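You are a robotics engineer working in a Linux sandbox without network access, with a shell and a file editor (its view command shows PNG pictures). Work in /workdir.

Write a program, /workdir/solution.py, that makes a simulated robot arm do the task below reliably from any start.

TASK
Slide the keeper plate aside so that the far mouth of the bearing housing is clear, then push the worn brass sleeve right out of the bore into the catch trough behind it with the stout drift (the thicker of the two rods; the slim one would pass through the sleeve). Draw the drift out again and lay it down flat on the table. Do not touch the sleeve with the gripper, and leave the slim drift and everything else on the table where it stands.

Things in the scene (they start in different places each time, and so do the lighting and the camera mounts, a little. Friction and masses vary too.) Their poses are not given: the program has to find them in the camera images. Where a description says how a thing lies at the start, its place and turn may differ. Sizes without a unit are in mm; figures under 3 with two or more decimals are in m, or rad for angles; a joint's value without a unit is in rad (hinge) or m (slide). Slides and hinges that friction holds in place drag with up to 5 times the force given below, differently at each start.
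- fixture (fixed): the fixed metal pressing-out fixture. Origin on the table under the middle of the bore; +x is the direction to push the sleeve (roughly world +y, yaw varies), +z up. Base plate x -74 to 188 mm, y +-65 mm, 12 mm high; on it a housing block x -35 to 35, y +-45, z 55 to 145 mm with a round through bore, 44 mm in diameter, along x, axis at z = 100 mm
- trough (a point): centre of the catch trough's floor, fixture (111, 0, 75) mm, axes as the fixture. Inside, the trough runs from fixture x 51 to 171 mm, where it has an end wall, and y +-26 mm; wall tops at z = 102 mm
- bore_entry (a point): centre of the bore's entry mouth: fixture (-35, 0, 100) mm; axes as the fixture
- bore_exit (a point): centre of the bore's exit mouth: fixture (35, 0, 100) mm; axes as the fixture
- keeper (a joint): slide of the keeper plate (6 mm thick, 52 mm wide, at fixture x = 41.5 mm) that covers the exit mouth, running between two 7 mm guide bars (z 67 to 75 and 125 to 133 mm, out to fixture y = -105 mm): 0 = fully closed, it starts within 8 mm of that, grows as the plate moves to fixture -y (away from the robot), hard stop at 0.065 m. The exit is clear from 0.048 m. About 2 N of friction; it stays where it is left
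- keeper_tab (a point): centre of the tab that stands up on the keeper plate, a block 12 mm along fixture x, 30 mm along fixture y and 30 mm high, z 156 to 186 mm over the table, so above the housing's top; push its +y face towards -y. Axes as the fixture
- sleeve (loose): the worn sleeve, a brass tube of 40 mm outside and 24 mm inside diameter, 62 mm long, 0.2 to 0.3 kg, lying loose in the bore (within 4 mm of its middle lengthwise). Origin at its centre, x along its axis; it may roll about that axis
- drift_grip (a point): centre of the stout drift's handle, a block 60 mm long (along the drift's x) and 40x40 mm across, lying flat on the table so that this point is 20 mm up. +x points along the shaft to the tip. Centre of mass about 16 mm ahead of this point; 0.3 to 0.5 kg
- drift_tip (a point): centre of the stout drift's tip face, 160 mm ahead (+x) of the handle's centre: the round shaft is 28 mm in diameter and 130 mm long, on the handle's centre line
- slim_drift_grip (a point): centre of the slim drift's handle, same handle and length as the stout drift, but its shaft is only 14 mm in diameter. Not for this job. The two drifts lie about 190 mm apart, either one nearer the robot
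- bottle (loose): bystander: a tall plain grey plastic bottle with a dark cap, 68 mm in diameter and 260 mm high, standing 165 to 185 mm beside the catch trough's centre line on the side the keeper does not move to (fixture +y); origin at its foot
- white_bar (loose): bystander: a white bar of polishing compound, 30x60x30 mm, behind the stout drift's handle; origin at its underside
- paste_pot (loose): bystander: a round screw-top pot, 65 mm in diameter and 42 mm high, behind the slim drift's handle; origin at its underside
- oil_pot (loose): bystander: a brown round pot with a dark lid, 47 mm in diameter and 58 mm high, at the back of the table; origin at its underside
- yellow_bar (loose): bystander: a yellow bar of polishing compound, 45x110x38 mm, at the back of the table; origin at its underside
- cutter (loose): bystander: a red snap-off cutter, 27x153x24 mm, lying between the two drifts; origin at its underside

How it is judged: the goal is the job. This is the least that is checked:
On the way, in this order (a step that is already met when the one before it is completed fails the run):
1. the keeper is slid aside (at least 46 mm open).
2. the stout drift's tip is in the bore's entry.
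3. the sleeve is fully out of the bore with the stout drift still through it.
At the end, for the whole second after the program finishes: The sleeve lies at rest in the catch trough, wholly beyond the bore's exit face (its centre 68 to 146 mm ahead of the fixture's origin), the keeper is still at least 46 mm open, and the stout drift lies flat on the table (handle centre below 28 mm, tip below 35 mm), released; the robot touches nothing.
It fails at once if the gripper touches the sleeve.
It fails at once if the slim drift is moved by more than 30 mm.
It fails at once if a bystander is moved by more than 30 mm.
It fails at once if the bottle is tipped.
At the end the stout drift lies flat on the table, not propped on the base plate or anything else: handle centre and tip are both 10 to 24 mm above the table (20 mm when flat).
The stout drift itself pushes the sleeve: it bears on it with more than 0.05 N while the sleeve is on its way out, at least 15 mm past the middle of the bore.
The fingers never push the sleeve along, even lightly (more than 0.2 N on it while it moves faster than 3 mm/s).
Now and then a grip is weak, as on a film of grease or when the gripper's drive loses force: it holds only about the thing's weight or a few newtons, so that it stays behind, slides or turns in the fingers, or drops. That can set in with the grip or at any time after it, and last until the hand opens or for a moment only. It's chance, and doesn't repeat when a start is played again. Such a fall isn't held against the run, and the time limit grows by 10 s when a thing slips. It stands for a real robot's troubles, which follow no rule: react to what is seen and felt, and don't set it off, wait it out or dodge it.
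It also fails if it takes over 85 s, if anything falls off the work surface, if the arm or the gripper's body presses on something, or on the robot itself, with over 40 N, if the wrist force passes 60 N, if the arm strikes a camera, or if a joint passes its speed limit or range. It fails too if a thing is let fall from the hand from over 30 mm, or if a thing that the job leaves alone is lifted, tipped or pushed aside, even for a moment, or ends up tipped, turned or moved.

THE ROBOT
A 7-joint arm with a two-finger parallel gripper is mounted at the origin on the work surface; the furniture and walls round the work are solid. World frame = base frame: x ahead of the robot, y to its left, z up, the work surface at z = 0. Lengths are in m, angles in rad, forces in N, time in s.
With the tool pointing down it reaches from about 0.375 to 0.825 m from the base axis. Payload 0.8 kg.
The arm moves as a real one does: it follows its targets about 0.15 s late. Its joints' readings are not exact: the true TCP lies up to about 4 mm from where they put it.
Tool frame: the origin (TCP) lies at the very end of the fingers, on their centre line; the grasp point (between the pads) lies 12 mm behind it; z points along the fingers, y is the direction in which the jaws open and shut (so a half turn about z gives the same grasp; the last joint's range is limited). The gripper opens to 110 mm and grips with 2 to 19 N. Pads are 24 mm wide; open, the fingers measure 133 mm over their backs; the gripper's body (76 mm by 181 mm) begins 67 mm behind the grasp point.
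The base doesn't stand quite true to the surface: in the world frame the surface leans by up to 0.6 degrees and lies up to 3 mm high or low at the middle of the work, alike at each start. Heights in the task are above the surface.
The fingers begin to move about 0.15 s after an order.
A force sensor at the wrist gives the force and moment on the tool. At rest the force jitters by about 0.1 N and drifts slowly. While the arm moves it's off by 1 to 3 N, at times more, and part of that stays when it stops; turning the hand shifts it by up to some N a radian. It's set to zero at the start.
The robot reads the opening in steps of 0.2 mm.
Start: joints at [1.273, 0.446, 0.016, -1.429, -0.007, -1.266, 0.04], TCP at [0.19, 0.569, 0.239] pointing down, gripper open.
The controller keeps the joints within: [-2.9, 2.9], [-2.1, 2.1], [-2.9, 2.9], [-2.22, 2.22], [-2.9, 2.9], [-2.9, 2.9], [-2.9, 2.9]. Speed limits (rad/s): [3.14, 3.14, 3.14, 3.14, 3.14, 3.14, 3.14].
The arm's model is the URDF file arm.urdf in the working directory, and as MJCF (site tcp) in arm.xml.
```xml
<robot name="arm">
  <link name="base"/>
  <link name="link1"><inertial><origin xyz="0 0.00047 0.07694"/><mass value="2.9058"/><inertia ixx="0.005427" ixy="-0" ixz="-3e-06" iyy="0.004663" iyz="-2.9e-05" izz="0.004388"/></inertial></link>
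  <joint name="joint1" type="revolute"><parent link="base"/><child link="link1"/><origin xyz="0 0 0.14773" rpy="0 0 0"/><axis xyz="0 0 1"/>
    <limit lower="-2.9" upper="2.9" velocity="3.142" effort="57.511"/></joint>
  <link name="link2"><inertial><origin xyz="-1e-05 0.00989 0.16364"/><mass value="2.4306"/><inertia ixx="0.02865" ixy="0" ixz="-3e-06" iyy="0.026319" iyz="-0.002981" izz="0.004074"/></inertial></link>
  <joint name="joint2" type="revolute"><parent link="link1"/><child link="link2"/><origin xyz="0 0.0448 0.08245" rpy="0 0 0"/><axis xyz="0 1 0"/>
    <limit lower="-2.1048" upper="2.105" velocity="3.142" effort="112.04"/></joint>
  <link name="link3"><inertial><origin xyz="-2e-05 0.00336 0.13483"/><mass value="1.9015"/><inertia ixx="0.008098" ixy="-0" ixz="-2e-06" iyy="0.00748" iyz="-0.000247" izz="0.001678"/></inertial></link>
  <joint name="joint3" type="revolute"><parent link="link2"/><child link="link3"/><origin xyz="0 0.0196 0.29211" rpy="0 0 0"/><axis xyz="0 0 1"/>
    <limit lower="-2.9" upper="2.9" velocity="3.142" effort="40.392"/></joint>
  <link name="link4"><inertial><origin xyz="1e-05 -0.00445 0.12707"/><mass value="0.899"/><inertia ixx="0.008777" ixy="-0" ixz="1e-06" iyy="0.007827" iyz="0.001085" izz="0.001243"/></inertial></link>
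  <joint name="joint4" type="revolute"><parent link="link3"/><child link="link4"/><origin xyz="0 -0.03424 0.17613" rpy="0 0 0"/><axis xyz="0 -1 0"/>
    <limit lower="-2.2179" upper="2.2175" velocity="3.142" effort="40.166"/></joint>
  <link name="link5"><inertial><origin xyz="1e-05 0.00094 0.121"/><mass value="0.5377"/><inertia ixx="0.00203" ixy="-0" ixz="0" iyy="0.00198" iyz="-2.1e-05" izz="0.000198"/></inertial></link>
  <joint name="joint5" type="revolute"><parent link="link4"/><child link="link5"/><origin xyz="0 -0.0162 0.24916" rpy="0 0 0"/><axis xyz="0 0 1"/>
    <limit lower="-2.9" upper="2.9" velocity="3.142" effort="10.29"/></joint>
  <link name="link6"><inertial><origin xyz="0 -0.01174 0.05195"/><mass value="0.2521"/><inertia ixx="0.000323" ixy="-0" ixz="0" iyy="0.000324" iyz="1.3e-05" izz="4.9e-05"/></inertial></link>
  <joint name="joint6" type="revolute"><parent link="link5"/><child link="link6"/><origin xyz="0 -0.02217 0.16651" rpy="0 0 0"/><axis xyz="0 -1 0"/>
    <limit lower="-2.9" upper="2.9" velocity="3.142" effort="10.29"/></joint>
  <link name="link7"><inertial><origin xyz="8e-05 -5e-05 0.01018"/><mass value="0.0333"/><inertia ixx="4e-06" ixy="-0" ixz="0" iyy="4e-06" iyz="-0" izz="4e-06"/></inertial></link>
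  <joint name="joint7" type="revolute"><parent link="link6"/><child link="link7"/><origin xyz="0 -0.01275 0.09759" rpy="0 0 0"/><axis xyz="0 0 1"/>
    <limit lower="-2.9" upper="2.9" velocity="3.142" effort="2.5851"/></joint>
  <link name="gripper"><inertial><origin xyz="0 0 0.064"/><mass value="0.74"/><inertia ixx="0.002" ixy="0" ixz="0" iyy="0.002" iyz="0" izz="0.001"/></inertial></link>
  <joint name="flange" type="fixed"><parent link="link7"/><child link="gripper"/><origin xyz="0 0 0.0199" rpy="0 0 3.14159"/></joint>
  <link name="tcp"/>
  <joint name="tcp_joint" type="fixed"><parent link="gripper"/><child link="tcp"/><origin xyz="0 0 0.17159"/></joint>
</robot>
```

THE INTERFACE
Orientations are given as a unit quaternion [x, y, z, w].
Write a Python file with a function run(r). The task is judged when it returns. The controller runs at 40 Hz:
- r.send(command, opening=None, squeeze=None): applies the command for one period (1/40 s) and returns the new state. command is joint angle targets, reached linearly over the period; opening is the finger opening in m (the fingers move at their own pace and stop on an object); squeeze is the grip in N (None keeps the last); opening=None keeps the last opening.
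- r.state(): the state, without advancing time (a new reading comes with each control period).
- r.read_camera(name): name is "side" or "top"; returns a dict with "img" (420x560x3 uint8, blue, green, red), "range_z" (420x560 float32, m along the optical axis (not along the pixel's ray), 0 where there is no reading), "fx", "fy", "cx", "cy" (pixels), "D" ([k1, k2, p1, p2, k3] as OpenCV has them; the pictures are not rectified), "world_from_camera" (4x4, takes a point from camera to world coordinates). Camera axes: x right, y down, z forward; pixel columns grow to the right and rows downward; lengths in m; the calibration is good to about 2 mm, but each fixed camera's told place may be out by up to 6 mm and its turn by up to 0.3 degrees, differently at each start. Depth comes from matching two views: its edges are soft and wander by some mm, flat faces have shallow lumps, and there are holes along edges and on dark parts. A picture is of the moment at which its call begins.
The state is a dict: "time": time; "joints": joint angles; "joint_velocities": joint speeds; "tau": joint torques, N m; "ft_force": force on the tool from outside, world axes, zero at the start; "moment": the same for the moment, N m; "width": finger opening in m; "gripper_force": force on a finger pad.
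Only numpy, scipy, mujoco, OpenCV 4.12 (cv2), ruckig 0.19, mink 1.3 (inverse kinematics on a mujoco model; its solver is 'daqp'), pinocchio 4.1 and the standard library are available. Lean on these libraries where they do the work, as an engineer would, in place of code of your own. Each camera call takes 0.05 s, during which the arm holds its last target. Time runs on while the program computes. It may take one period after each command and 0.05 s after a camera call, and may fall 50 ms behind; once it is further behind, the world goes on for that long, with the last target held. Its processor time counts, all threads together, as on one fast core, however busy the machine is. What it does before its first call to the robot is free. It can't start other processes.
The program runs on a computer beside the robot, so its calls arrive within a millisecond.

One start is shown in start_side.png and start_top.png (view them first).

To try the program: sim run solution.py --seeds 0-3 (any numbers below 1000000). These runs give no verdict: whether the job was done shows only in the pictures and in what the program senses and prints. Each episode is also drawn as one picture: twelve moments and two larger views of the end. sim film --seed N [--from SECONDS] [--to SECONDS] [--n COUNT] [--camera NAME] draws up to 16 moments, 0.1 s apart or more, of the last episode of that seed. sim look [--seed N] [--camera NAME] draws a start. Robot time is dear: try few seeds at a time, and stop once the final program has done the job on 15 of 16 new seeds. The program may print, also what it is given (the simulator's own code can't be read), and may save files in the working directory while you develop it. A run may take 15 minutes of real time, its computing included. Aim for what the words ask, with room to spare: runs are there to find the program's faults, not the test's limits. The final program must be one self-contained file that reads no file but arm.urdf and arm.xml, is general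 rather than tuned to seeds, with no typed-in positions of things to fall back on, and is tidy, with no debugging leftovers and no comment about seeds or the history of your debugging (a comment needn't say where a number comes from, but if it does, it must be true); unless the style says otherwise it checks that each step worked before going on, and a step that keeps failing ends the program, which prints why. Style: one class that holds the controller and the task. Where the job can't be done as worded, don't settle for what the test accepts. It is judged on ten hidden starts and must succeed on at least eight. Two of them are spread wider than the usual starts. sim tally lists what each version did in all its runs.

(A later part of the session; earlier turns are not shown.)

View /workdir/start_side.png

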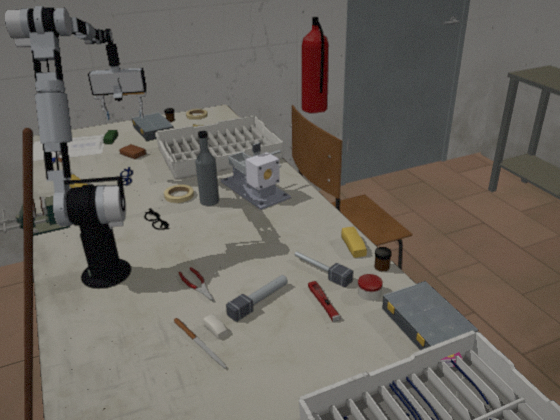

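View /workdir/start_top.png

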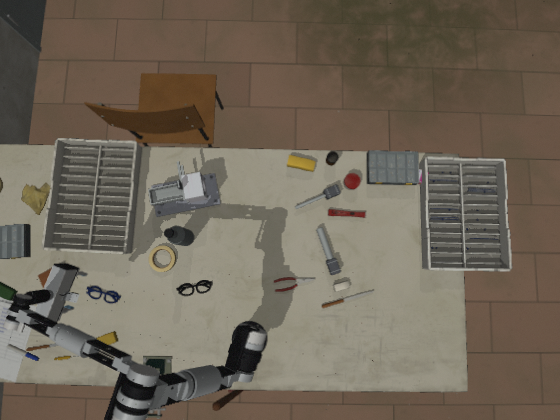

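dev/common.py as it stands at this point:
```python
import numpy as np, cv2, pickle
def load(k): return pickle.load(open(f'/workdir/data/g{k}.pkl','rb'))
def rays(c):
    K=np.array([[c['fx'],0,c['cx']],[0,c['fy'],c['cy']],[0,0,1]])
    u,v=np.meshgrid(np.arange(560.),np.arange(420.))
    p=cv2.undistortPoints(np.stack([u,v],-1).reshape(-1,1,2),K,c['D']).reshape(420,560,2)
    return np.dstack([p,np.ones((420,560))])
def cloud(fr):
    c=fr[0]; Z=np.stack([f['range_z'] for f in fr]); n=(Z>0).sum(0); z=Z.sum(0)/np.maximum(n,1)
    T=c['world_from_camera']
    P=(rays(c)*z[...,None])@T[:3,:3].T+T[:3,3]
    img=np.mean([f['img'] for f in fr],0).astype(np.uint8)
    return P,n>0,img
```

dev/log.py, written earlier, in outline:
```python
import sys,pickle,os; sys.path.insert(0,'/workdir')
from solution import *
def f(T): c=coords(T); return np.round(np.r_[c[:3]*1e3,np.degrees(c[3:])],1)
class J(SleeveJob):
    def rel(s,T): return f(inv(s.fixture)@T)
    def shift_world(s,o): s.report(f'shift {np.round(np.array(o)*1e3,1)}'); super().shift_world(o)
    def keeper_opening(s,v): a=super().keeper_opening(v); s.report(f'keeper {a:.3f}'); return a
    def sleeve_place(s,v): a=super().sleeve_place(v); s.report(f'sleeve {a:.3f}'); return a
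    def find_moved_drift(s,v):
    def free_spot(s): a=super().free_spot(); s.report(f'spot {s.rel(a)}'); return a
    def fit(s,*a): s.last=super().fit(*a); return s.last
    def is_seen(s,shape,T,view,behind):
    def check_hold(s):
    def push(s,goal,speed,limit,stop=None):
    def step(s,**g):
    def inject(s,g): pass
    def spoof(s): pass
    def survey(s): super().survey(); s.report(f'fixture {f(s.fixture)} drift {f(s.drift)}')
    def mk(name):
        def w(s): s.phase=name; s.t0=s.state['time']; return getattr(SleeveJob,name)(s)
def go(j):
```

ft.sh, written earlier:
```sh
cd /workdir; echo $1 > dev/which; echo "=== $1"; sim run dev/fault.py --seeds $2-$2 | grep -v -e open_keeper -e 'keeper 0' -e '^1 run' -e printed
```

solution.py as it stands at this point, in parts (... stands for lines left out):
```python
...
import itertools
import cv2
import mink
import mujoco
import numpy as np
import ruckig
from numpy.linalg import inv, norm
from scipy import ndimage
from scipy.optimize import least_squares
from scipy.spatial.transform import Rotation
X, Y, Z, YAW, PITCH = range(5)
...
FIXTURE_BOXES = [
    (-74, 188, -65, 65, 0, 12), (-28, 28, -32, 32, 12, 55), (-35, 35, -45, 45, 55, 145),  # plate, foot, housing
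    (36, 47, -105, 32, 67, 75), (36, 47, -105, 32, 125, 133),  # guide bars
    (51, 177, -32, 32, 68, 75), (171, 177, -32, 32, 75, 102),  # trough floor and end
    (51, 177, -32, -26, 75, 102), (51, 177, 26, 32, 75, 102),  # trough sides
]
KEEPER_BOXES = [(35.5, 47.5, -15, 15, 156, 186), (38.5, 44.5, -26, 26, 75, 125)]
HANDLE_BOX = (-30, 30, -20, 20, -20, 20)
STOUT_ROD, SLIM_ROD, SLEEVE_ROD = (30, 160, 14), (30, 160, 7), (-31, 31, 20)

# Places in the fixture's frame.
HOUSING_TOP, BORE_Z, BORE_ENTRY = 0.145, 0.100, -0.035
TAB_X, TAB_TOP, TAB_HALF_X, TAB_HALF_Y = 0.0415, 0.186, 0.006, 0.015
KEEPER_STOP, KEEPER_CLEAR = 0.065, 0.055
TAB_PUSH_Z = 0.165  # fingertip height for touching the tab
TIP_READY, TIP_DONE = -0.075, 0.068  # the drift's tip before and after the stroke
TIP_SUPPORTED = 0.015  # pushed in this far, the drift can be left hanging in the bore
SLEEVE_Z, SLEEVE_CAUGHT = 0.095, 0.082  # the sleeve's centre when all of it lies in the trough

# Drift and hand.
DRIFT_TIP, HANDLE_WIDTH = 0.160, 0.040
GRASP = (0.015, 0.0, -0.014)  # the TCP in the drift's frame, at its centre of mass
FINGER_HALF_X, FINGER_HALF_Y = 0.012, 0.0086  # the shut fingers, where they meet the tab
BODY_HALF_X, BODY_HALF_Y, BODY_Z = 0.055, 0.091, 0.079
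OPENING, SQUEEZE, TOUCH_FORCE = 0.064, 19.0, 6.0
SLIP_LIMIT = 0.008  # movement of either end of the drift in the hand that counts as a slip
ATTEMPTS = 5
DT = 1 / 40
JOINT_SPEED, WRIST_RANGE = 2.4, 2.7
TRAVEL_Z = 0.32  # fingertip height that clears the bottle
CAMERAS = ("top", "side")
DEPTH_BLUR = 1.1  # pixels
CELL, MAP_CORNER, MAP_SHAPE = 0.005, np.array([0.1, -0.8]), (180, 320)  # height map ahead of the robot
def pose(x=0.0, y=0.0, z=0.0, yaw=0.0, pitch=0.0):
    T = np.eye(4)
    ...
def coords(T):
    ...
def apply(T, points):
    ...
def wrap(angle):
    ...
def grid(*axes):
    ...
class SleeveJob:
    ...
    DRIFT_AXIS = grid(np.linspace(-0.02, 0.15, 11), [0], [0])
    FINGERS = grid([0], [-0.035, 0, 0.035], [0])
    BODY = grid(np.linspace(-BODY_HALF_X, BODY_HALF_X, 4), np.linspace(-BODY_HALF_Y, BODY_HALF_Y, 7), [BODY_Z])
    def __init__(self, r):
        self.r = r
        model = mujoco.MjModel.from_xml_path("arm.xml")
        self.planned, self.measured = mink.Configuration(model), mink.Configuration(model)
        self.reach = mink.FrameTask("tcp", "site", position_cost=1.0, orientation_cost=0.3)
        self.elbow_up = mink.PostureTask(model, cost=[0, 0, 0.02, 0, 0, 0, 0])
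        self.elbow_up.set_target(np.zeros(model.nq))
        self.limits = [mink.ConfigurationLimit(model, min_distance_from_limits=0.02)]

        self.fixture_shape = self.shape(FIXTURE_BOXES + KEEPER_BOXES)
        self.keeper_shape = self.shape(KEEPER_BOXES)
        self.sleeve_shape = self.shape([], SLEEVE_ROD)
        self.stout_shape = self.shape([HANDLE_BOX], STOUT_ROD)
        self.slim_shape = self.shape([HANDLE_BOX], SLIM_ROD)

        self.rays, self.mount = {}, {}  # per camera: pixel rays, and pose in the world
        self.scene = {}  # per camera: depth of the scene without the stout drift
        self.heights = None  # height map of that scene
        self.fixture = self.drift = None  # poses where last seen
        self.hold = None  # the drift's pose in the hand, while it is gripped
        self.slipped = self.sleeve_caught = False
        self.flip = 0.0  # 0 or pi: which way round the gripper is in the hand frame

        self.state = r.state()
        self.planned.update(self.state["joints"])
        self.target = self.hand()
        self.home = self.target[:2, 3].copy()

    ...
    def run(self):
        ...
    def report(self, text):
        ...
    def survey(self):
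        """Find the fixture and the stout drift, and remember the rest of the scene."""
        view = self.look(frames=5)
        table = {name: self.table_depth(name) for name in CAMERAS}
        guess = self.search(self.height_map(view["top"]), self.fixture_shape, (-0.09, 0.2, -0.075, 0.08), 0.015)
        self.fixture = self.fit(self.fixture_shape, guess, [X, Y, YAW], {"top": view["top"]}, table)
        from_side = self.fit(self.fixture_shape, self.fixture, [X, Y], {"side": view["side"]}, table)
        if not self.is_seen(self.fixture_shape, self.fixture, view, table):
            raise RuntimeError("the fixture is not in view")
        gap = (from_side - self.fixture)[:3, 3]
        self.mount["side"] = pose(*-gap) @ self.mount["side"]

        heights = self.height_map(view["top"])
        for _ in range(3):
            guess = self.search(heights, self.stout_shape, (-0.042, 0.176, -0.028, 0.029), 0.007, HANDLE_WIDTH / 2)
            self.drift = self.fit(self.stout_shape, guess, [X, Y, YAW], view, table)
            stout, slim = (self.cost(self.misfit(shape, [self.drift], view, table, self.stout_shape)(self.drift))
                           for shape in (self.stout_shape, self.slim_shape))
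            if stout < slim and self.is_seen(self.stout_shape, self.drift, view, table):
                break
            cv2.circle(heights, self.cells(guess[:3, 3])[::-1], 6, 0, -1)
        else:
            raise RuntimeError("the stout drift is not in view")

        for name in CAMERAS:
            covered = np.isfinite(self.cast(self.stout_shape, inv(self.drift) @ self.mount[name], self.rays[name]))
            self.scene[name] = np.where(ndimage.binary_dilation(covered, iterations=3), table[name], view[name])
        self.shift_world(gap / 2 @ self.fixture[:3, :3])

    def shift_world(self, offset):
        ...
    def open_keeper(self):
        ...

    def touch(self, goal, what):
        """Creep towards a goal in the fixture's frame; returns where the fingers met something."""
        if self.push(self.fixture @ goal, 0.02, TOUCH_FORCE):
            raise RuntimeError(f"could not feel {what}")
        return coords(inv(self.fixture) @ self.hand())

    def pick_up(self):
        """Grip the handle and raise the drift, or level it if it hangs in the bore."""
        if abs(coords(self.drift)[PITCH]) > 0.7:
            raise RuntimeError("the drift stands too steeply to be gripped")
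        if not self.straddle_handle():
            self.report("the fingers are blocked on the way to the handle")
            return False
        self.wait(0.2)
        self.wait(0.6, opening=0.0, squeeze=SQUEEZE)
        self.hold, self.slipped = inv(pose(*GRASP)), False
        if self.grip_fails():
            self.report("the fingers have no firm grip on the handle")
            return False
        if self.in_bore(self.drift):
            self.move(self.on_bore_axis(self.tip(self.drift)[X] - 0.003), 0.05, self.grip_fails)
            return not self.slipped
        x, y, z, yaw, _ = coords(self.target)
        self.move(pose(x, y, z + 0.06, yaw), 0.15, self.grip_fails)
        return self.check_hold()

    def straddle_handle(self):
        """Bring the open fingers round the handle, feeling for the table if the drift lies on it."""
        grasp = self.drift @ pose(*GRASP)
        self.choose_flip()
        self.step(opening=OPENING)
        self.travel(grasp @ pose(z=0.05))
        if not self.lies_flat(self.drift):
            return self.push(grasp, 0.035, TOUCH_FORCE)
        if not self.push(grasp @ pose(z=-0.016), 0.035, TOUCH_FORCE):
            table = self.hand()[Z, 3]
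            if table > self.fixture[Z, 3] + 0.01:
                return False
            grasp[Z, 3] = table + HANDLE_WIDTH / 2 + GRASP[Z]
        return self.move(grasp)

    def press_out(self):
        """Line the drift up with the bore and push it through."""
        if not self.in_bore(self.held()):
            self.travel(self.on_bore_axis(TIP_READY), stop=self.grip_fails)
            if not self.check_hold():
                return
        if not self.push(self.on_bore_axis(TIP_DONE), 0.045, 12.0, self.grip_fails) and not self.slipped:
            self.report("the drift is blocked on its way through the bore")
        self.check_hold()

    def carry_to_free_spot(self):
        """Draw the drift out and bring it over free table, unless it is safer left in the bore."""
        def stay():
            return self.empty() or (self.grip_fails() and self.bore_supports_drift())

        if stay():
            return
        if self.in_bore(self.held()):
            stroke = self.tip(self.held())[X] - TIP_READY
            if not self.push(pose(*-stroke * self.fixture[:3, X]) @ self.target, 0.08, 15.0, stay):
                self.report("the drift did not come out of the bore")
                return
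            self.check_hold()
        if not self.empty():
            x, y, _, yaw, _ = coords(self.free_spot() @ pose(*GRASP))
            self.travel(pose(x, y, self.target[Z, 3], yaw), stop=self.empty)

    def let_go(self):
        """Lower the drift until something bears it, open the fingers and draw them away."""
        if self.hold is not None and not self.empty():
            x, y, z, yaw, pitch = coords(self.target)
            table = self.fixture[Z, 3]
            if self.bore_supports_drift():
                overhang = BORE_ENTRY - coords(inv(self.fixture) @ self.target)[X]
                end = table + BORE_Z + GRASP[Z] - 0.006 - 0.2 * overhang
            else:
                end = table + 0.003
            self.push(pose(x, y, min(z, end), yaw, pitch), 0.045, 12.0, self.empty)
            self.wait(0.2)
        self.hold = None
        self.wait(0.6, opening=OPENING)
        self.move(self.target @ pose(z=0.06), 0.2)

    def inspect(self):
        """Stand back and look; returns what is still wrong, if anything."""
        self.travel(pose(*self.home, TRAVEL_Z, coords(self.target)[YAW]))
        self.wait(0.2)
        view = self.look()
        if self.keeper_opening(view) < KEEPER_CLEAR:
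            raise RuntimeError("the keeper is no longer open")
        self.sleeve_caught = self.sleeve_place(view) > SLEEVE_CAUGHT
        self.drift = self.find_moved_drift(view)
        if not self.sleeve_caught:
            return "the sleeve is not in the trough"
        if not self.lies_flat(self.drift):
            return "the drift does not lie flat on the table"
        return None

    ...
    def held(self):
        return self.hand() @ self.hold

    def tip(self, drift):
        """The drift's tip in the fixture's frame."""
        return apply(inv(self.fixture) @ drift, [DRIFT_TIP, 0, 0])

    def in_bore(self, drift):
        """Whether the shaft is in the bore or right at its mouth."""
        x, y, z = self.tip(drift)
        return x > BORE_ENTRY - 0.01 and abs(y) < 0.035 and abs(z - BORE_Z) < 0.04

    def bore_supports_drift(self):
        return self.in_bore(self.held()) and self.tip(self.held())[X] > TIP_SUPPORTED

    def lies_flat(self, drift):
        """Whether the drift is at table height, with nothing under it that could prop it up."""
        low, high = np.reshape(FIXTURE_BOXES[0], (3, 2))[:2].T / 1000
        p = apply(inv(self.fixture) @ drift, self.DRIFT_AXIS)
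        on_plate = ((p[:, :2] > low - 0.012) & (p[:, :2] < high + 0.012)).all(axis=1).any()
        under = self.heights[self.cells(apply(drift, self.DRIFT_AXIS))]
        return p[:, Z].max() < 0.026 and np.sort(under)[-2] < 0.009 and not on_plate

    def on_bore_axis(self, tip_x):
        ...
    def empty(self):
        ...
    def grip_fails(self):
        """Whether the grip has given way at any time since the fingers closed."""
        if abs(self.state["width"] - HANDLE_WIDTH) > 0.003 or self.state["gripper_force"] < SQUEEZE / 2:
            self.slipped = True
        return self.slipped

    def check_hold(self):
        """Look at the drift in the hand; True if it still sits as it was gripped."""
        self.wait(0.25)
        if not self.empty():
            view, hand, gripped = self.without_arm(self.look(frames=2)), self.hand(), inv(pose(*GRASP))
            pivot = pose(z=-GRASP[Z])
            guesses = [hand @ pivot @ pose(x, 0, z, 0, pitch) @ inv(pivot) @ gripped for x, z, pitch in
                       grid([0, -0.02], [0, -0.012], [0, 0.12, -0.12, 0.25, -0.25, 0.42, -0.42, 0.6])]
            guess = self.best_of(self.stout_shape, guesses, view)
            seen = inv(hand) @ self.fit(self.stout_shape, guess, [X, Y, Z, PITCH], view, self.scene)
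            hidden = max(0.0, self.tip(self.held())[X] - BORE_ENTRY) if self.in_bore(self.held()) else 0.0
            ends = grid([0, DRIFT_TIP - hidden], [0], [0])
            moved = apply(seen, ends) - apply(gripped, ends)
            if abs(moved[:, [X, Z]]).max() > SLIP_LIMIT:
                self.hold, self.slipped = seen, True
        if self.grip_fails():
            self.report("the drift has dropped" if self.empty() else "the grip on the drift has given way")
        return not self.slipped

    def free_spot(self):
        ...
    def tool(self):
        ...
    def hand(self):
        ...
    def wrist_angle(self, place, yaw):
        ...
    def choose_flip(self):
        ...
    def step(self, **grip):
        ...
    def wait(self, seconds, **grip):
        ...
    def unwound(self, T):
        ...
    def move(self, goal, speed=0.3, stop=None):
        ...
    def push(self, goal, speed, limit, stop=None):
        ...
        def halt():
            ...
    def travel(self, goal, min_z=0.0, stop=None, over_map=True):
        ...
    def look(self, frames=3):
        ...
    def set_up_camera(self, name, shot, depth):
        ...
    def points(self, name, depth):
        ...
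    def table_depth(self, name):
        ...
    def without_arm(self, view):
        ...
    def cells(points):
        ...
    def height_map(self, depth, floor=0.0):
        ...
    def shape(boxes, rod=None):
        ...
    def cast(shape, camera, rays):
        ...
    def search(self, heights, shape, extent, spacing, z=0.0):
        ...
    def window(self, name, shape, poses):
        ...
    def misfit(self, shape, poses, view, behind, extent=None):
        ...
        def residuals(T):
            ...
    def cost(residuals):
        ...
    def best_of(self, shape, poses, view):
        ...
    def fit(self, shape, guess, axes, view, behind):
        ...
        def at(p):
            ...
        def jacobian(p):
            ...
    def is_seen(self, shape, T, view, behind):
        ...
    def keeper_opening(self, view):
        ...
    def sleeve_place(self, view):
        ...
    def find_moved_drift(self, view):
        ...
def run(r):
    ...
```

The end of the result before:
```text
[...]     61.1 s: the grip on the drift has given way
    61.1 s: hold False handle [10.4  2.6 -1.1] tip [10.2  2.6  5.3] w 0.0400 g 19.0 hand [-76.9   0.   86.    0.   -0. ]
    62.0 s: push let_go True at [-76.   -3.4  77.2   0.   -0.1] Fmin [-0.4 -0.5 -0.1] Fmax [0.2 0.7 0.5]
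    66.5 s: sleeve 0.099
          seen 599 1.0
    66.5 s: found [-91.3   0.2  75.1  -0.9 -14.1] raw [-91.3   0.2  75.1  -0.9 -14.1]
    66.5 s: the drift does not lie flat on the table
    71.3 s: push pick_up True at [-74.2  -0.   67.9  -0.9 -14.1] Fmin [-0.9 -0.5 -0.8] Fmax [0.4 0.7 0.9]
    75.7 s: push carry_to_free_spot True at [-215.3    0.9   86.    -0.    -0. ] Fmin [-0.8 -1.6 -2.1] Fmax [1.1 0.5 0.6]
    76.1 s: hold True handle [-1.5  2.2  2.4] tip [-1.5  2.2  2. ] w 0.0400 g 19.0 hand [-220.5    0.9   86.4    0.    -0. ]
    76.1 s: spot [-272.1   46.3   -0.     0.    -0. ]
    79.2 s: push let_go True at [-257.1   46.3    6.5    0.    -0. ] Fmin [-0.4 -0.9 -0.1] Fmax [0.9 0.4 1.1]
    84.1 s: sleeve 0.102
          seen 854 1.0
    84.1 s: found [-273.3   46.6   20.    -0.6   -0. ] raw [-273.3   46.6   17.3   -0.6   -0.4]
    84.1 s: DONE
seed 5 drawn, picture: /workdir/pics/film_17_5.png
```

```bash
cd /workdir; sim film --seed 5 --from 24.5 --to 26.3 --n 8 --camera top; sim film --seed 5 --from 59 --to 64 --n 8 --camera side
```

```text
picture: /workdir/pics/part_1_5.png
picture: /workdir/pics/part_2_5.png
```

View /workdir/pics/part_1_5.png

View /workdir/pics/part_2_5.png

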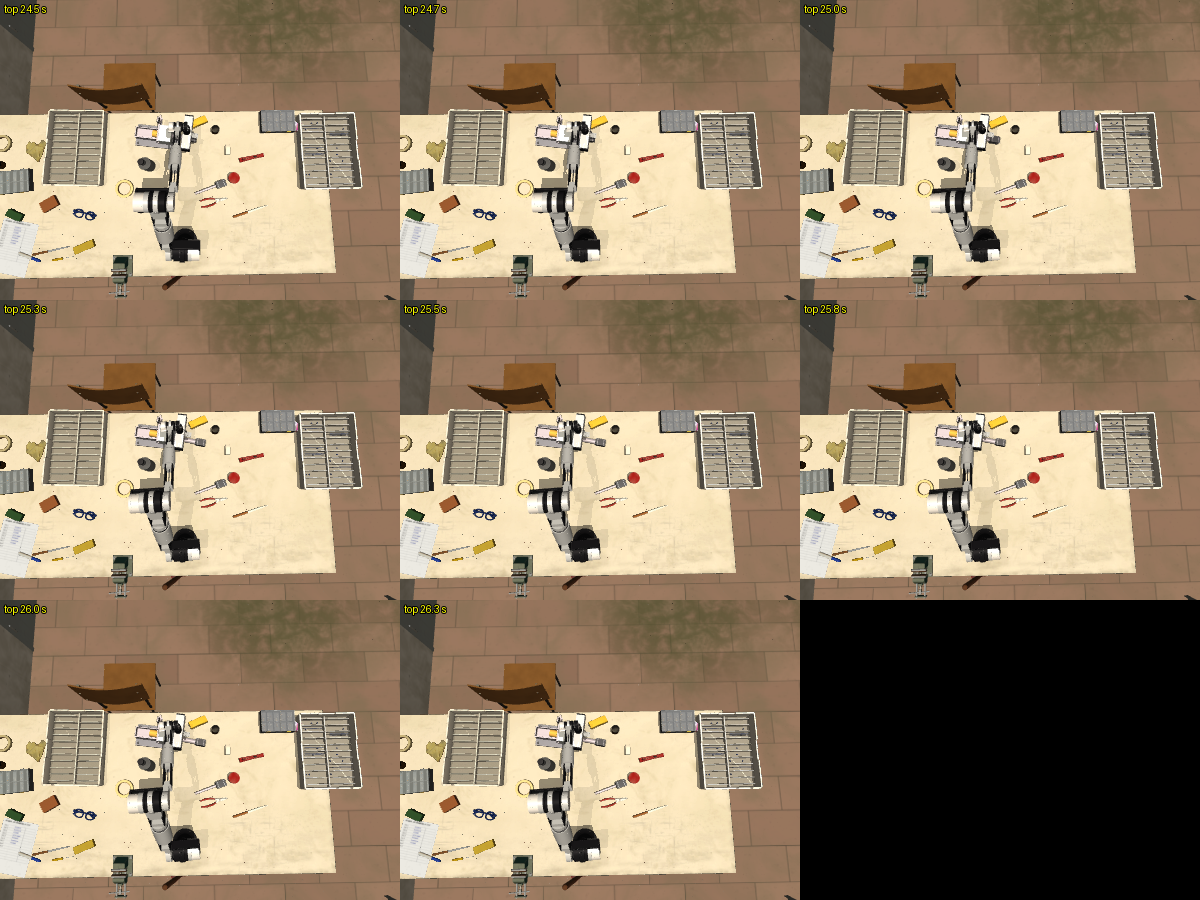

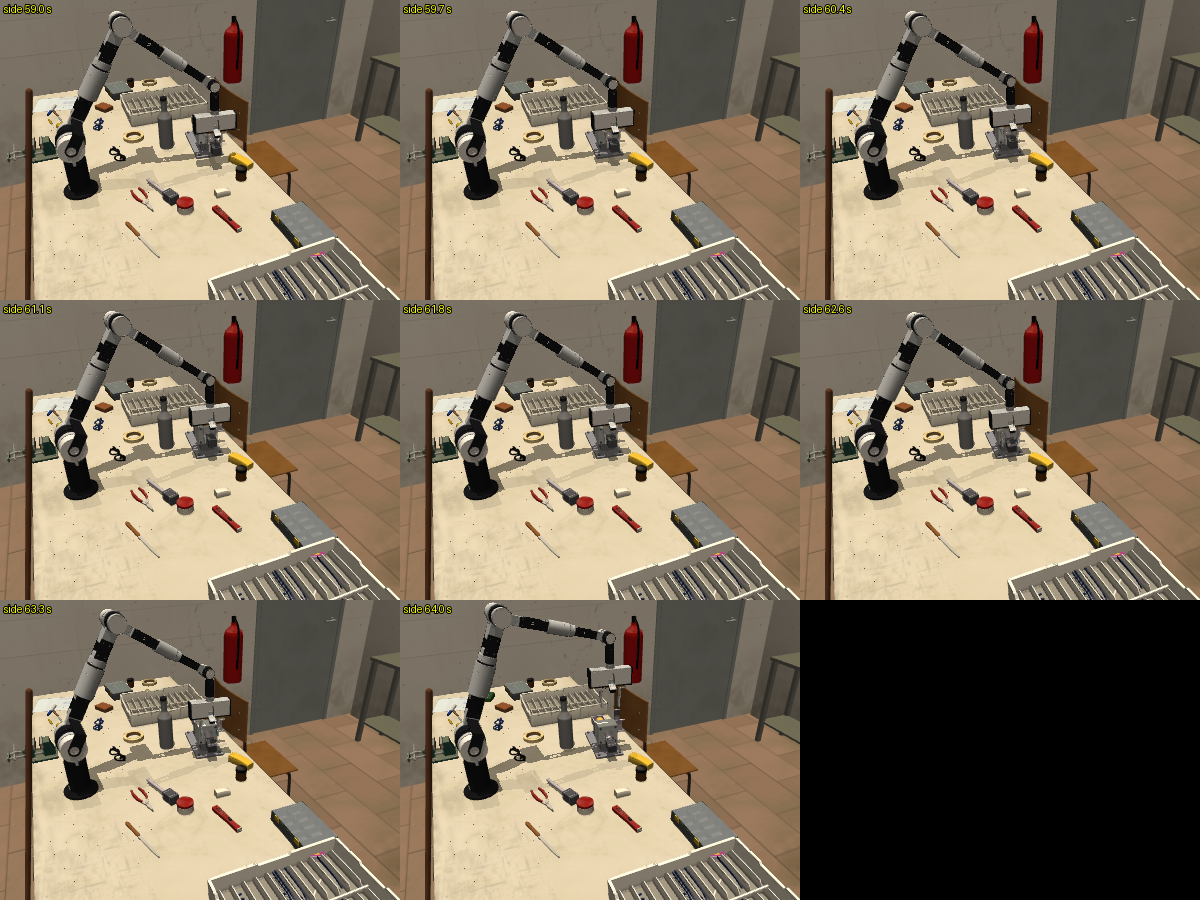

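```bash
cd /workdir; python - <<'E'
s=open('solution.py').read()
def rep(a,b):
    global s
    assert s.count(a)==1,a
    s=s.replace(a,b)
def block(a,b,new):
    global s
    i=s.index(a); j=s.index(b,i); s=s[:i]+new+s[j:]
rep("TIP_SUPPORTED = 0.015  # pushed in this far, the drift can be left hanging in the bore\n","")
rep('self.is_seen(self.fixture_shape, self.fixture, view, table)','self.is_seen(self.fixture_shape, self.fixture, {"top": view["top"]}, table)')
rep('''        self.slipped = self.sleeve_caught = False
''','''        self.grip_width = HANDLE_WIDTH
        self.slipped = self.sleeve_caught = False
''')
block('    def pick_up(self):','    def inspect(self):','''    def pick_up(self):
        """Grip the handle and raise the drift, or level it if it hangs in the bore."""
        if abs(coords(self.drift)[PITCH]) > 0.7:
            raise RuntimeError("the drift stands too steeply to be gripped")
        if not self.straddle_handle():
            self.report("the fingers are blocked on the way to the handle")
            return False
        self.wait(0.2)
        self.wait(0.6, opening=0.0, squeeze=SQUEEZE)
        hanging = self.in_bore(self.drift)
        widest = HANDLE_WIDTH * (1.45 if hanging else 1.1)  # in the bore the square handle can be rolled
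        self.grip_width, self.slipped = self.state["width"], False
        if not 0.9 * HANDLE_WIDTH < self.grip_width < widest or self.grip_fails():
            self.report("the fingers have no firm grip on the handle")
            return False
        self.hold = inv(pose(*GRASP))
        if hanging:
            self.move(self.on_bore_axis(self.tip(self.drift)[X] - 0.003), 0.05, self.empty)
            return True
        if self.at_housing(self.drift):
            self.move(pose(*self.fixture[:3, :3] @ [-0.045, 0, 0.015]) @ self.target, 0.1, self.grip_fails)
        x, y, z, yaw, _ = coords(self.target)
        self.move(pose(x, y, z + 0.06, yaw), 0.15, self.grip_fails)
        return self.check_hold()

    def straddle_handle(self):
        """Bring the open fingers round the handle, feeling for the table if the drift lies on it."""
        grasp = self.drift @ pose(*GRASP)
        self.choose_flip()
        self.step(opening=OPENING)
        self.travel(grasp @ pose(z=0.05))
        if not self.push(grasp, 0.06, TOUCH_FORCE):
            return False
        if self.lies_flat(self.drift) and not self.push(grasp @ pose(z=-0.014), 0.015, TOUCH_FORCE):
            grasp[Z, 3] = self.hand()[Z, 3] + HANDLE_WIDTH / 2 + GRASP[Z]
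        return self.move(grasp)

    def press_out(self):
        """Line the drift up with the bore, push it through and draw it back, twice if need be."""
        if not self.in_bore(self.drift):
            self.travel(self.on_bore_axis(TIP_READY), stop=self.grip_fails)
            if not self.check_hold():
                return
        for _ in range(2):
            if not self.push(self.on_bore_axis(TIP_DONE), 0.045, 10.0, self.grip_fails) and not self.slipped:
                self.report("the drift is blocked on its way through the bore")
            if not self.draw_out():
                return
            self.sleeve_caught = self.sleeve_place(self.look(frames=2)) > SLEEVE_CAUGHT
            if self.sleeve_caught:
                return

    def draw_out(self):
        """Pull the drift straight back from the housing; True if it is out and still held as gripped."""
        stroke = self.tip(self.target @ inv(pose(*GRASP)))[X] - TIP_READY
        if not self.push(pose(*-stroke * self.fixture[:3, X]) @ self.target, 0.08, 15.0, self.empty):
            self.report("the drift did not come out of the bore with the hand")
            self.slipped = True
        return self.check_hold()

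    def carry_to_free_spot(self):
        if not self.empty() and self.at_housing(self.held()):
            self.draw_out()
        if self.empty():
            return
        if self.in_bore(self.held()):
            raise RuntimeError("the drift is stuck in the bore")
        x, y, _, yaw, _ = coords(self.free_spot() @ pose(*GRASP))
        self.travel(pose(x, y, self.target[Z, 3], yaw), stop=self.empty)

    def let_go(self):
        """Lower the drift until the table bears it, open the fingers and draw them away."""
        if self.hold is not None and not self.empty():
            x, y, _, yaw, _ = coords(self.target)
            self.push(pose(x, y, self.fixture[Z, 3] + 0.002, yaw), 0.04, 8.0, self.empty)
            self.wait(0.2)
        self.hold = None
        self.wait(0.6, opening=OPENING)
        self.move(self.target @ pose(z=0.06), 0.2)

''')
block('    def in_bore(self','    def lies_flat','''    def in_bore(self, drift):
        x, y, z = self.tip(drift)
        return x > BORE_ENTRY - 0.005 and np.hypot(y, z - BORE_Z) < 0.025

    def at_housing(self, drift):
        """Whether the tip is in the bore, or close to the housing's entry face or under it."""
        x, y, _ = self.tip(drift)
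        return BORE_ENTRY - 0.025 < x < TIP_DONE + 0.03 and abs(y) < 0.06

''')
rep('''        under = self.heights[self.cells(apply(drift, self.DRIFT_AXIS))]
        return p[:, Z].max() < 0.026 and np.sort(under)[-2] < 0.009 and not on_plate''','''        under = ndimage.median_filter(self.heights, 3)[self.cells(apply(drift, self.DRIFT_AXIS))]
        return p[:, Z].max() < 0.027 and under.max() < 0.010 and not on_plate''')
rep('abs(self.state["width"] - HANDLE_WIDTH) > 0.003','abs(self.state["width"] - self.grip_width) > 0.003')
rep('''            hidden = max(0.0, self.tip(self.held())[X] - BORE_ENTRY) if self.in_bore(self.held()) else 0.0
            ends = grid([0, DRIFT_TIP - hidden], [0], [0])
''','''            ends = grid([0, DRIFT_TIP], [0], [0])
''')
open('solution.py','w').write(s)
E
cat > dev/p5.py <<'E'
import sys,os,time; sys.path.insert(0,'/workdir'); os.chdir('/workdir')
from common import load
from log import *
np.set_printoptions(suppress=True)
class R:
    def __init__(s,k,sh): s.d=load(k); s.i=0; s.sh=sh
    def state(s): return s.d['state']
    def read_camera(s,n):
        s.i+=1; c=dict(s.d[n][s.i%6])
        if n=='side': c['world_from_camera']=pose(*s.sh)@c['world_from_camera']
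        return c
for k in range(8):
    o=[]
    for sh in ((0,0),(.014,.012),(-.014,.012),(.012,-.014),(-.012,-.014)):
        j=SleeveJob(R(k,sh)); j.survey(); o.append(np.r_[f(j.fixture)[:2]-np.array(sh)*500,f(inv(j.fixture)@j.drift)[[0,1,3]]])
    print(k,o[0],abs(np.array(o)-o[0]).max(0).round(1), j.lies_flat(j.drift))
E
OMP_NUM_THREADS=1 python dev/p5.py; bash dev/ft.sh dropdeep 5; bash dev/ft.sh push 6; bash dev/ft.sh lift 7; bash dev/ft.sh dropshallow 8
```

```text
0 [ 584.9  175.2 -549.1 -173.   119.8] [0.6 0.4 0.7 0.9 0. ] True
1 [ 580.7   90.4 -365.8  301.6  -21.2] [0.1 0.2 0.5 0.3 0.1] True
2 [ 544.3   86.6 -337.7  -83.9   27. ] [0.  0.  0.1 0.1 0.1] True
3 [ 547.9   24.8 -321.3  -11.2   -2.7] [0.  0.  0.1 0.  0.1] True
4 [ 631.6   40.7 -346.3  137.9    8. ] [0.1 0.  0.1 0.1 0.1] True
5 [ 595.4   97.9 -274.3   20.1   -0.9] [0.2 0.1 0.9 0.3 0.1] True
6 [ 541.5  106.7 -423.   -34.   -24.9] [0.1 0.  0.  0.1 0.1] True
7 [ 501.9  130.9 -446.    33.4    2.3] [0.1 0.2 0.5 0.2 0.1] True
=== dropdeep
seed 5: ran (55.24 s, 1.64 s of it while the program computed)
  peaks (forces smoothed over 0.04 s; joint_speed as a share of its limit): {'wrist_N': 22.15, 'joint_speed': 0.39}
          seen 1759 1.0
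          seen 905 1.0
    0.5 s: fixture [595.4  97.8   0.   82.1  -0. ] drift [ 537.2 -170.5   20.    80.8   -0. ]
    17.3 s: push pick_up True at [-258.6   20.4   10.5   -1.2   -0. ] Fmin [-0.6 -0.6 -0.4] Fmax [0.7 1.1 1.2]
    18.2 s: push pick_up False at [-258.6   20.3   -1.    -1.2   -0. ] Fmin [-0.4 -0.5 -0.6] Fmax [0.4 2.6 7.2]
    20.4 s: hold True handle [3.2 1.8 0. ] tip [3.2 1.8 0.1] w 0.0400 g 19.0 hand [-258.9   20.7   64.7   -1.2    0. ]
    22.0 s: hold True handle [-1.5  1.7  1. ] tip [-1.6  1.7 -4.7] w 0.0400 g 19.0 hand [-220.1    0.1   86.1   -0.     0. ]
    24.8 s: *** FAULT open tip [0.02  0.    0.101]
    25.6 s: push press_out False at [-86.5  -0.1  86.1  -0.    0. ] Fmin [-2.  -0.8 -0.7] Fmax [0.3 1.2 4.6]
    25.9 s: push press_out False at [-84.   -0.2  86.    0.1  -0. ] Fmin [-0.1 -0.1 -0.2] Fmax [0.1 0.1 0.2]
    25.9 s: the drift did not come out of the bore with the hand
    26.2 s: the drift has dropped
    26.2 s: hold False handle [-137.2    2.3    1. ] tip [-137.3    2.    -4.7] w 0.0005 g 0.0 hand [-84.4  -0.2  86.    0.1   0. ]
    30.5 s: sleeve 0.060
          seen 816 1.0
    30.5 s: found [-199.1    5.1   20.    -4.    -0. ] raw [-199.1    5.1   18.7   -4.    -1.5]
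    30.5 s: the sleeve is not in the trough
    35.0 s: push pick_up True at [-184.1    4.2   10.5   -4.    -0. ] Fmin [-0.4 -0.3 -0.9] Fmax [0.4 0.9 0.5]
    37.6 s: hold True handle [0.  1.2 1.5] tip [ 0.   1.2 -0.2] w 0.0400 g 19.0 hand [-229.2    4.3   80.7   -4.     0. ]
    38.8 s: hold True handle [0.6 1.9 1.6] tip [0.5 1.9 3.7] w 0.0400 g 19.0 hand [-220.1   -0.1   86.3    0.     0. ]
    42.5 s: push press_out True at [-79.8  -0.   86.    0.   -0. ] Fmin [-0.9 -0.9 -0.9] Fmax [1.3 0.8 1. ]
    44.8 s: push press_out True at [-215.8    0.9   86.    -0.    -0. ] Fmin [-0.6 -1.3 -1. ] Fmax [1.5 0.2 0.4]
    45.2 s: hold True handle [-0.8  1.3  0.7] tip [-0.8  1.3 -1. ] w 0.0400 g 19.0 hand [-219.8    0.9   86.4    0.    -0. ]
    45.6 s: sleeve 0.099
    45.6 s: spot [-271.4   45.5   -0.     0.    -0. ]
    48.8 s: push let_go True at [-256.3   45.4    5.2    0.    -0. ] Fmin [-0.3 -0.6 -0.4] Fmax [1.  0.8 1.4]
    53.7 s: sleeve 0.099
          seen 833 1.0
    53.7 s: found [-271.6   45.4   20.    -0.1   -0. ] raw [-271.6   45.4   17.6   -0.1   -0.1]
    53.7 s: DONE
seed 5 drawn, picture: /workdir/pics/film_18_5.png
=== push
seed 6: ran (38.45 s, 1.1 s of it while the program computed)
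  peaks (forces smoothed over 0.04 s; joint_speed as a share of its limit): {'wrist_N': 22.55, 'joint_speed': 0.39}
          seen 1727 0.99
          seen 935 1.0
    0.5 s: fixture [541.7 106.6   0.   85.4  -0. ] drift [ 540.  -317.8   20.    60.3   -0. ]
    17.0 s: push pick_up True at [-409.7  -38.8   10.5  -25.1    0. ] Fmin [-0.5 -0.5 -0.6] Fmax [0.7 0.5 0.8]
    18.0 s: push pick_up False at [-409.6  -38.9   -1.2  -25.1   -0. ] Fmin [-0.5 -0.6 -0.6] Fmax [0.9 1.3 7.1]
    20.2 s: hold True handle [0.4 1.7 1.6] tip [0.4 1.7 1.1] w 0.0400 g 19.0 hand [-409.6  -38.6   64.4  -25.1   -0. ]
    22.3 s: hold True handle [ 4.1  2.9 -1.8] tip [ 4.1  2.9 -3.5] w 0.0400 g 19.0 hand [-220.6   -0.1   86.    -0.1    0. ]
    24.0 s: *** FAULT weak tip [-0.029 -0.     0.1  ]
    26.1 s: push press_out True at [-80.   0.  86.   0.   0.] Fmin [-1.4 -1.1 -0.3] Fmax [0.5 0.4 1. ]
    28.3 s: push press_out True at [-215.8    0.6   86.3   -0.1   -0. ] Fmin [-0.4 -0.8 -0.5] Fmax [1.4 0.9 0.9]
    28.8 s: the grip on the drift has given way
    28.8 s: hold False handle [ 2.2  3.6 -1.7] tip [2.1 3.6 3.3] w 0.0400 g 2.0 hand [-219.9    0.1   86.    -0.    -0. ]
    28.8 s: spot [-274.8   -3.2   -0.    -0.    -0. ]
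    32.0 s: push let_go True at [-259.9   -3.1    5.2   -0.     0. ] Fmin [-1.  -0.4 -0.6] Fmax [0.8 1.  0.8]
    36.9 s: sleeve 0.102
          seen 848 1.0
    36.9 s: found [-272.3   -1.7   20.     0.    -0. ] raw [-272.3   -1.7   20.     0.     1.8]
    36.9 s: DONE
seed 6 drawn, picture: /workdir/pics/film_19_6.png
=== lift
seed 7: ran (54.41 s, 1.28 s of it while the program computed)
  peaks (forces smoothed over 0.04 s; joint_speed as a share of its limit): {'wrist_N': 23.08, 'joint_speed': 0.52}
          seen 1809 1.0
          seen 1062 1.0
    0.5 s: fixture [501.6 131.    0.   80.2  -0. ] drift [ 393.7 -303.9   20.    82.6   -0. ]
    17.7 s: push pick_up True at [-432.    32.9   10.6    2.4   -0. ] Fmin [-1.1 -0.6 -0.7] Fmax [0.3 0.4 0.9]
    18.6 s: push pick_up False at [-432.1   32.9   -1.3    2.4    0. ] Fmin [-0.9 -0.4 -0.1] Fmax [1.2 1.9 9.2]
    19.7 s: *** FAULT weak tip [-0.287  0.04   0.018]
    20.9 s: the grip on the drift has given way
    20.9 s: hold False handle [0.3 1.  0.7] tip [0.3 1.  1.1] w 0.0400 g 2.0 hand [-431.9   33.3   64.3    2.4   -0. ]
    23.0 s: push let_go True at [-432.    32.9    4.9    2.4   -0. ] Fmin [-0.5 -1.  -0.6] Fmax [0.8 0.5 0.5]
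    28.1 s: sleeve 0.000
          seen 1010 1.0
    28.1 s: found [-447.8   33.    20.     2.3   -0. ] raw [-447.8   33.    16.5    2.3   -1.1]
    28.1 s: the sleeve is not in the trough
    32.9 s: push pick_up True at [-432.8   33.6   10.6    2.3   -0. ] Fmin [-0.7 -0.9 -0.5] Fmax [0.7 0.5 0.9]
    33.8 s: push pick_up False at [-432.8   33.6   -1.3    2.3   -0. ] Fmin [-0.5 -0.6 -0.4] Fmax [1.4 2.  9.4]
    36.0 s: hold True handle [0.5 0.6 0.7] tip [ 0.5  0.6 -1.3] w 0.0400 g 19.0 hand [-432.6   34.    64.3    2.3   -0. ]
    38.2 s: hold True handle [-1.6  1.2  0.6] tip [-1.6  1.2 -0.6] w 0.0400 g 19.0 hand [-220.4    0.1   86.1   -0.1   -0. ]
    42.0 s: push press_out True at [-79.9  -0.1  86.    0.    0. ] Fmin [-1.6 -0.9 -0.7] Fmax [0.7 1.  0.8]
    44.3 s: push press_out True at [-215.8   -0.    86.    -0.    -0. ] Fmin [-0.2 -1.2 -1.1] Fmax [1.7 0.5 0.7]
    44.7 s: hold True handle [-2.3  0.2  1.4] tip [-2.3  0.2 -0.9] w 0.0400 g 19.0 hand [-219.9    0.    86.     0.    -0. ]
    44.9 s: sleeve 0.099
    44.9 s: spot [-284.1   -8.5   -0.1    0.    -0. ]
    48.1 s: push let_go True at [-269.1   -8.5    5.2    0.    -0. ] Fmin [-0.5 -0.8 -0.5] Fmax [0.5 0.7 1.3]
    52.9 s: sleeve 0.099
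          seen 880 1.0
    52.9 s: found [-284.4   -9.2   20.     0.6   -0. ] raw [-284.4   -9.2   16.6    0.6   -1. ]
    52.9 s: DONE
seed 7 drawn, picture: /workdir/pics/film_20_7.png
=== dropshallow
seed 8: ran (56.15 s, 1.9 s of it while the program computed)
  peaks (forces smoothed over 0.04 s; joint_speed as a share of its limit): {'wrist_N': 24.2, 'joint_speed': 0.42}
          seen 1791 0.99
          seen 1247 0.99
    0.7 s: fixture [520.  122.7   0.   99.7  -0. ] drift [ 616.2 -326.6   20.   119.3   -0. ]
    18.1 s: push pick_up True at [-444.4  -14.4   10.5   19.7   -0. ] Fmin [-0.9 -0.6 -0.7] Fmax [0.6 0.7 0.4]
    19.1 s: push pick_up False at [-445.   -14.    -1.    19.6   -0. ] Fmin [-0.1 -0.3 -0.2] Fmax [1.  1.8 6.5]
    21.3 s: hold True handle [0.1 3.1 1.9] tip [ 0.1  3.1 -0.2] w 0.0400 g 18.9 hand [-445.1  -13.6   64.8   19.6   -0. ]
    23.6 s: hold True handle [-1.3  2.3  1. ] tip [-1.3  2.3 -0.6] w 0.0400 g 18.9 hand [-220.9   -0.1   86.3   -0.1    0. ]
    25.4 s: *** FAULT open tip [-0.025 -0.     0.1  ]
    26.2 s: push press_out False at [-132.7   -0.    86.1   -0.     0. ] Fmin [-0.9 -1.  -0.7] Fmax [0.7 0.4 4.9]
    26.5 s: push press_out False at [-130.1    0.    86.     0.1   -0. ] Fmin [-0.1 -0.  -0.2] Fmax [0.1 0.  0.2]
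    26.5 s: the drift did not come out of the bore with the hand
    26.7 s: the drift has dropped
    26.7 s: hold False handle [-91.7   2.3   1.3] tip [-91.7   1.8  -0.5] w 0.0005 g 0.0 hand [-130.5    0.1   86.1    0.1   -0. ]
    31.0 s: sleeve 0.000
          seen 807 1.0
    31.0 s: found [-190.1   44.3   20.   -23.7   -0. ] raw [-190.1   44.3   17.6  -23.7   -2.1]
    31.0 s: the sleeve is not in the trough
    35.5 s: push pick_up True at [-176.5   38.4   10.6  -23.7    0. ] Fmin [-0.7 -0.4 -1.1] Fmax [0.4 0.6 0.4]
    38.1 s: hold True handle [ 0.5  2.6 -0.4] tip [ 0.5  2.6 -1.8] w 0.0400 g 19.0 hand [-221.4   38.6   80.7  -23.7    0. ]
    39.7 s: hold True handle [0.9 3.  0.3] tip [0.8 3.  7. ] w 0.0400 g 19.0 hand [-220.4    0.2   86.4   -0.     0. ]
    43.5 s: push press_out True at [-79.8  -0.   86.    0.   -0. ] Fmin [-1.  -1.  -0.9] Fmax [0.8 0.4 0.7]
    45.8 s: push press_out True at [-215.4   -0.3   85.9   -0.    -0. ] Fmin [-0.5 -1.  -1. ] Fmax [1.5 0.5 1. ]
    46.2 s: hold True handle [1.4 2.2 0.6] tip [1.3 2.2 4.7] w 0.0400 g 19.0 hand [-219.8   -0.1   86.     0.    -0. ]
    46.6 s: sleeve 0.099
    46.6 s: spot [-276.    -3.1   -0.     0.    -0. ]
    49.7 s: push let_go True at [-261.2   -3.2    5.3   -0.    -0. ] Fmin [-0.7 -0.8 -0.7] Fmax [0.8 0.7 1.9]
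    54.6 s: sleeve 0.099
          seen 927 1.0
    54.6 s: found [-274.5   -2.6   20.     0.4   -0. ] raw [-274.5   -2.6   17.8    0.4    0.9]
    54.6 s: DONE
seed 8 drawn, picture: /workdir/pics/film_21_8.png
```

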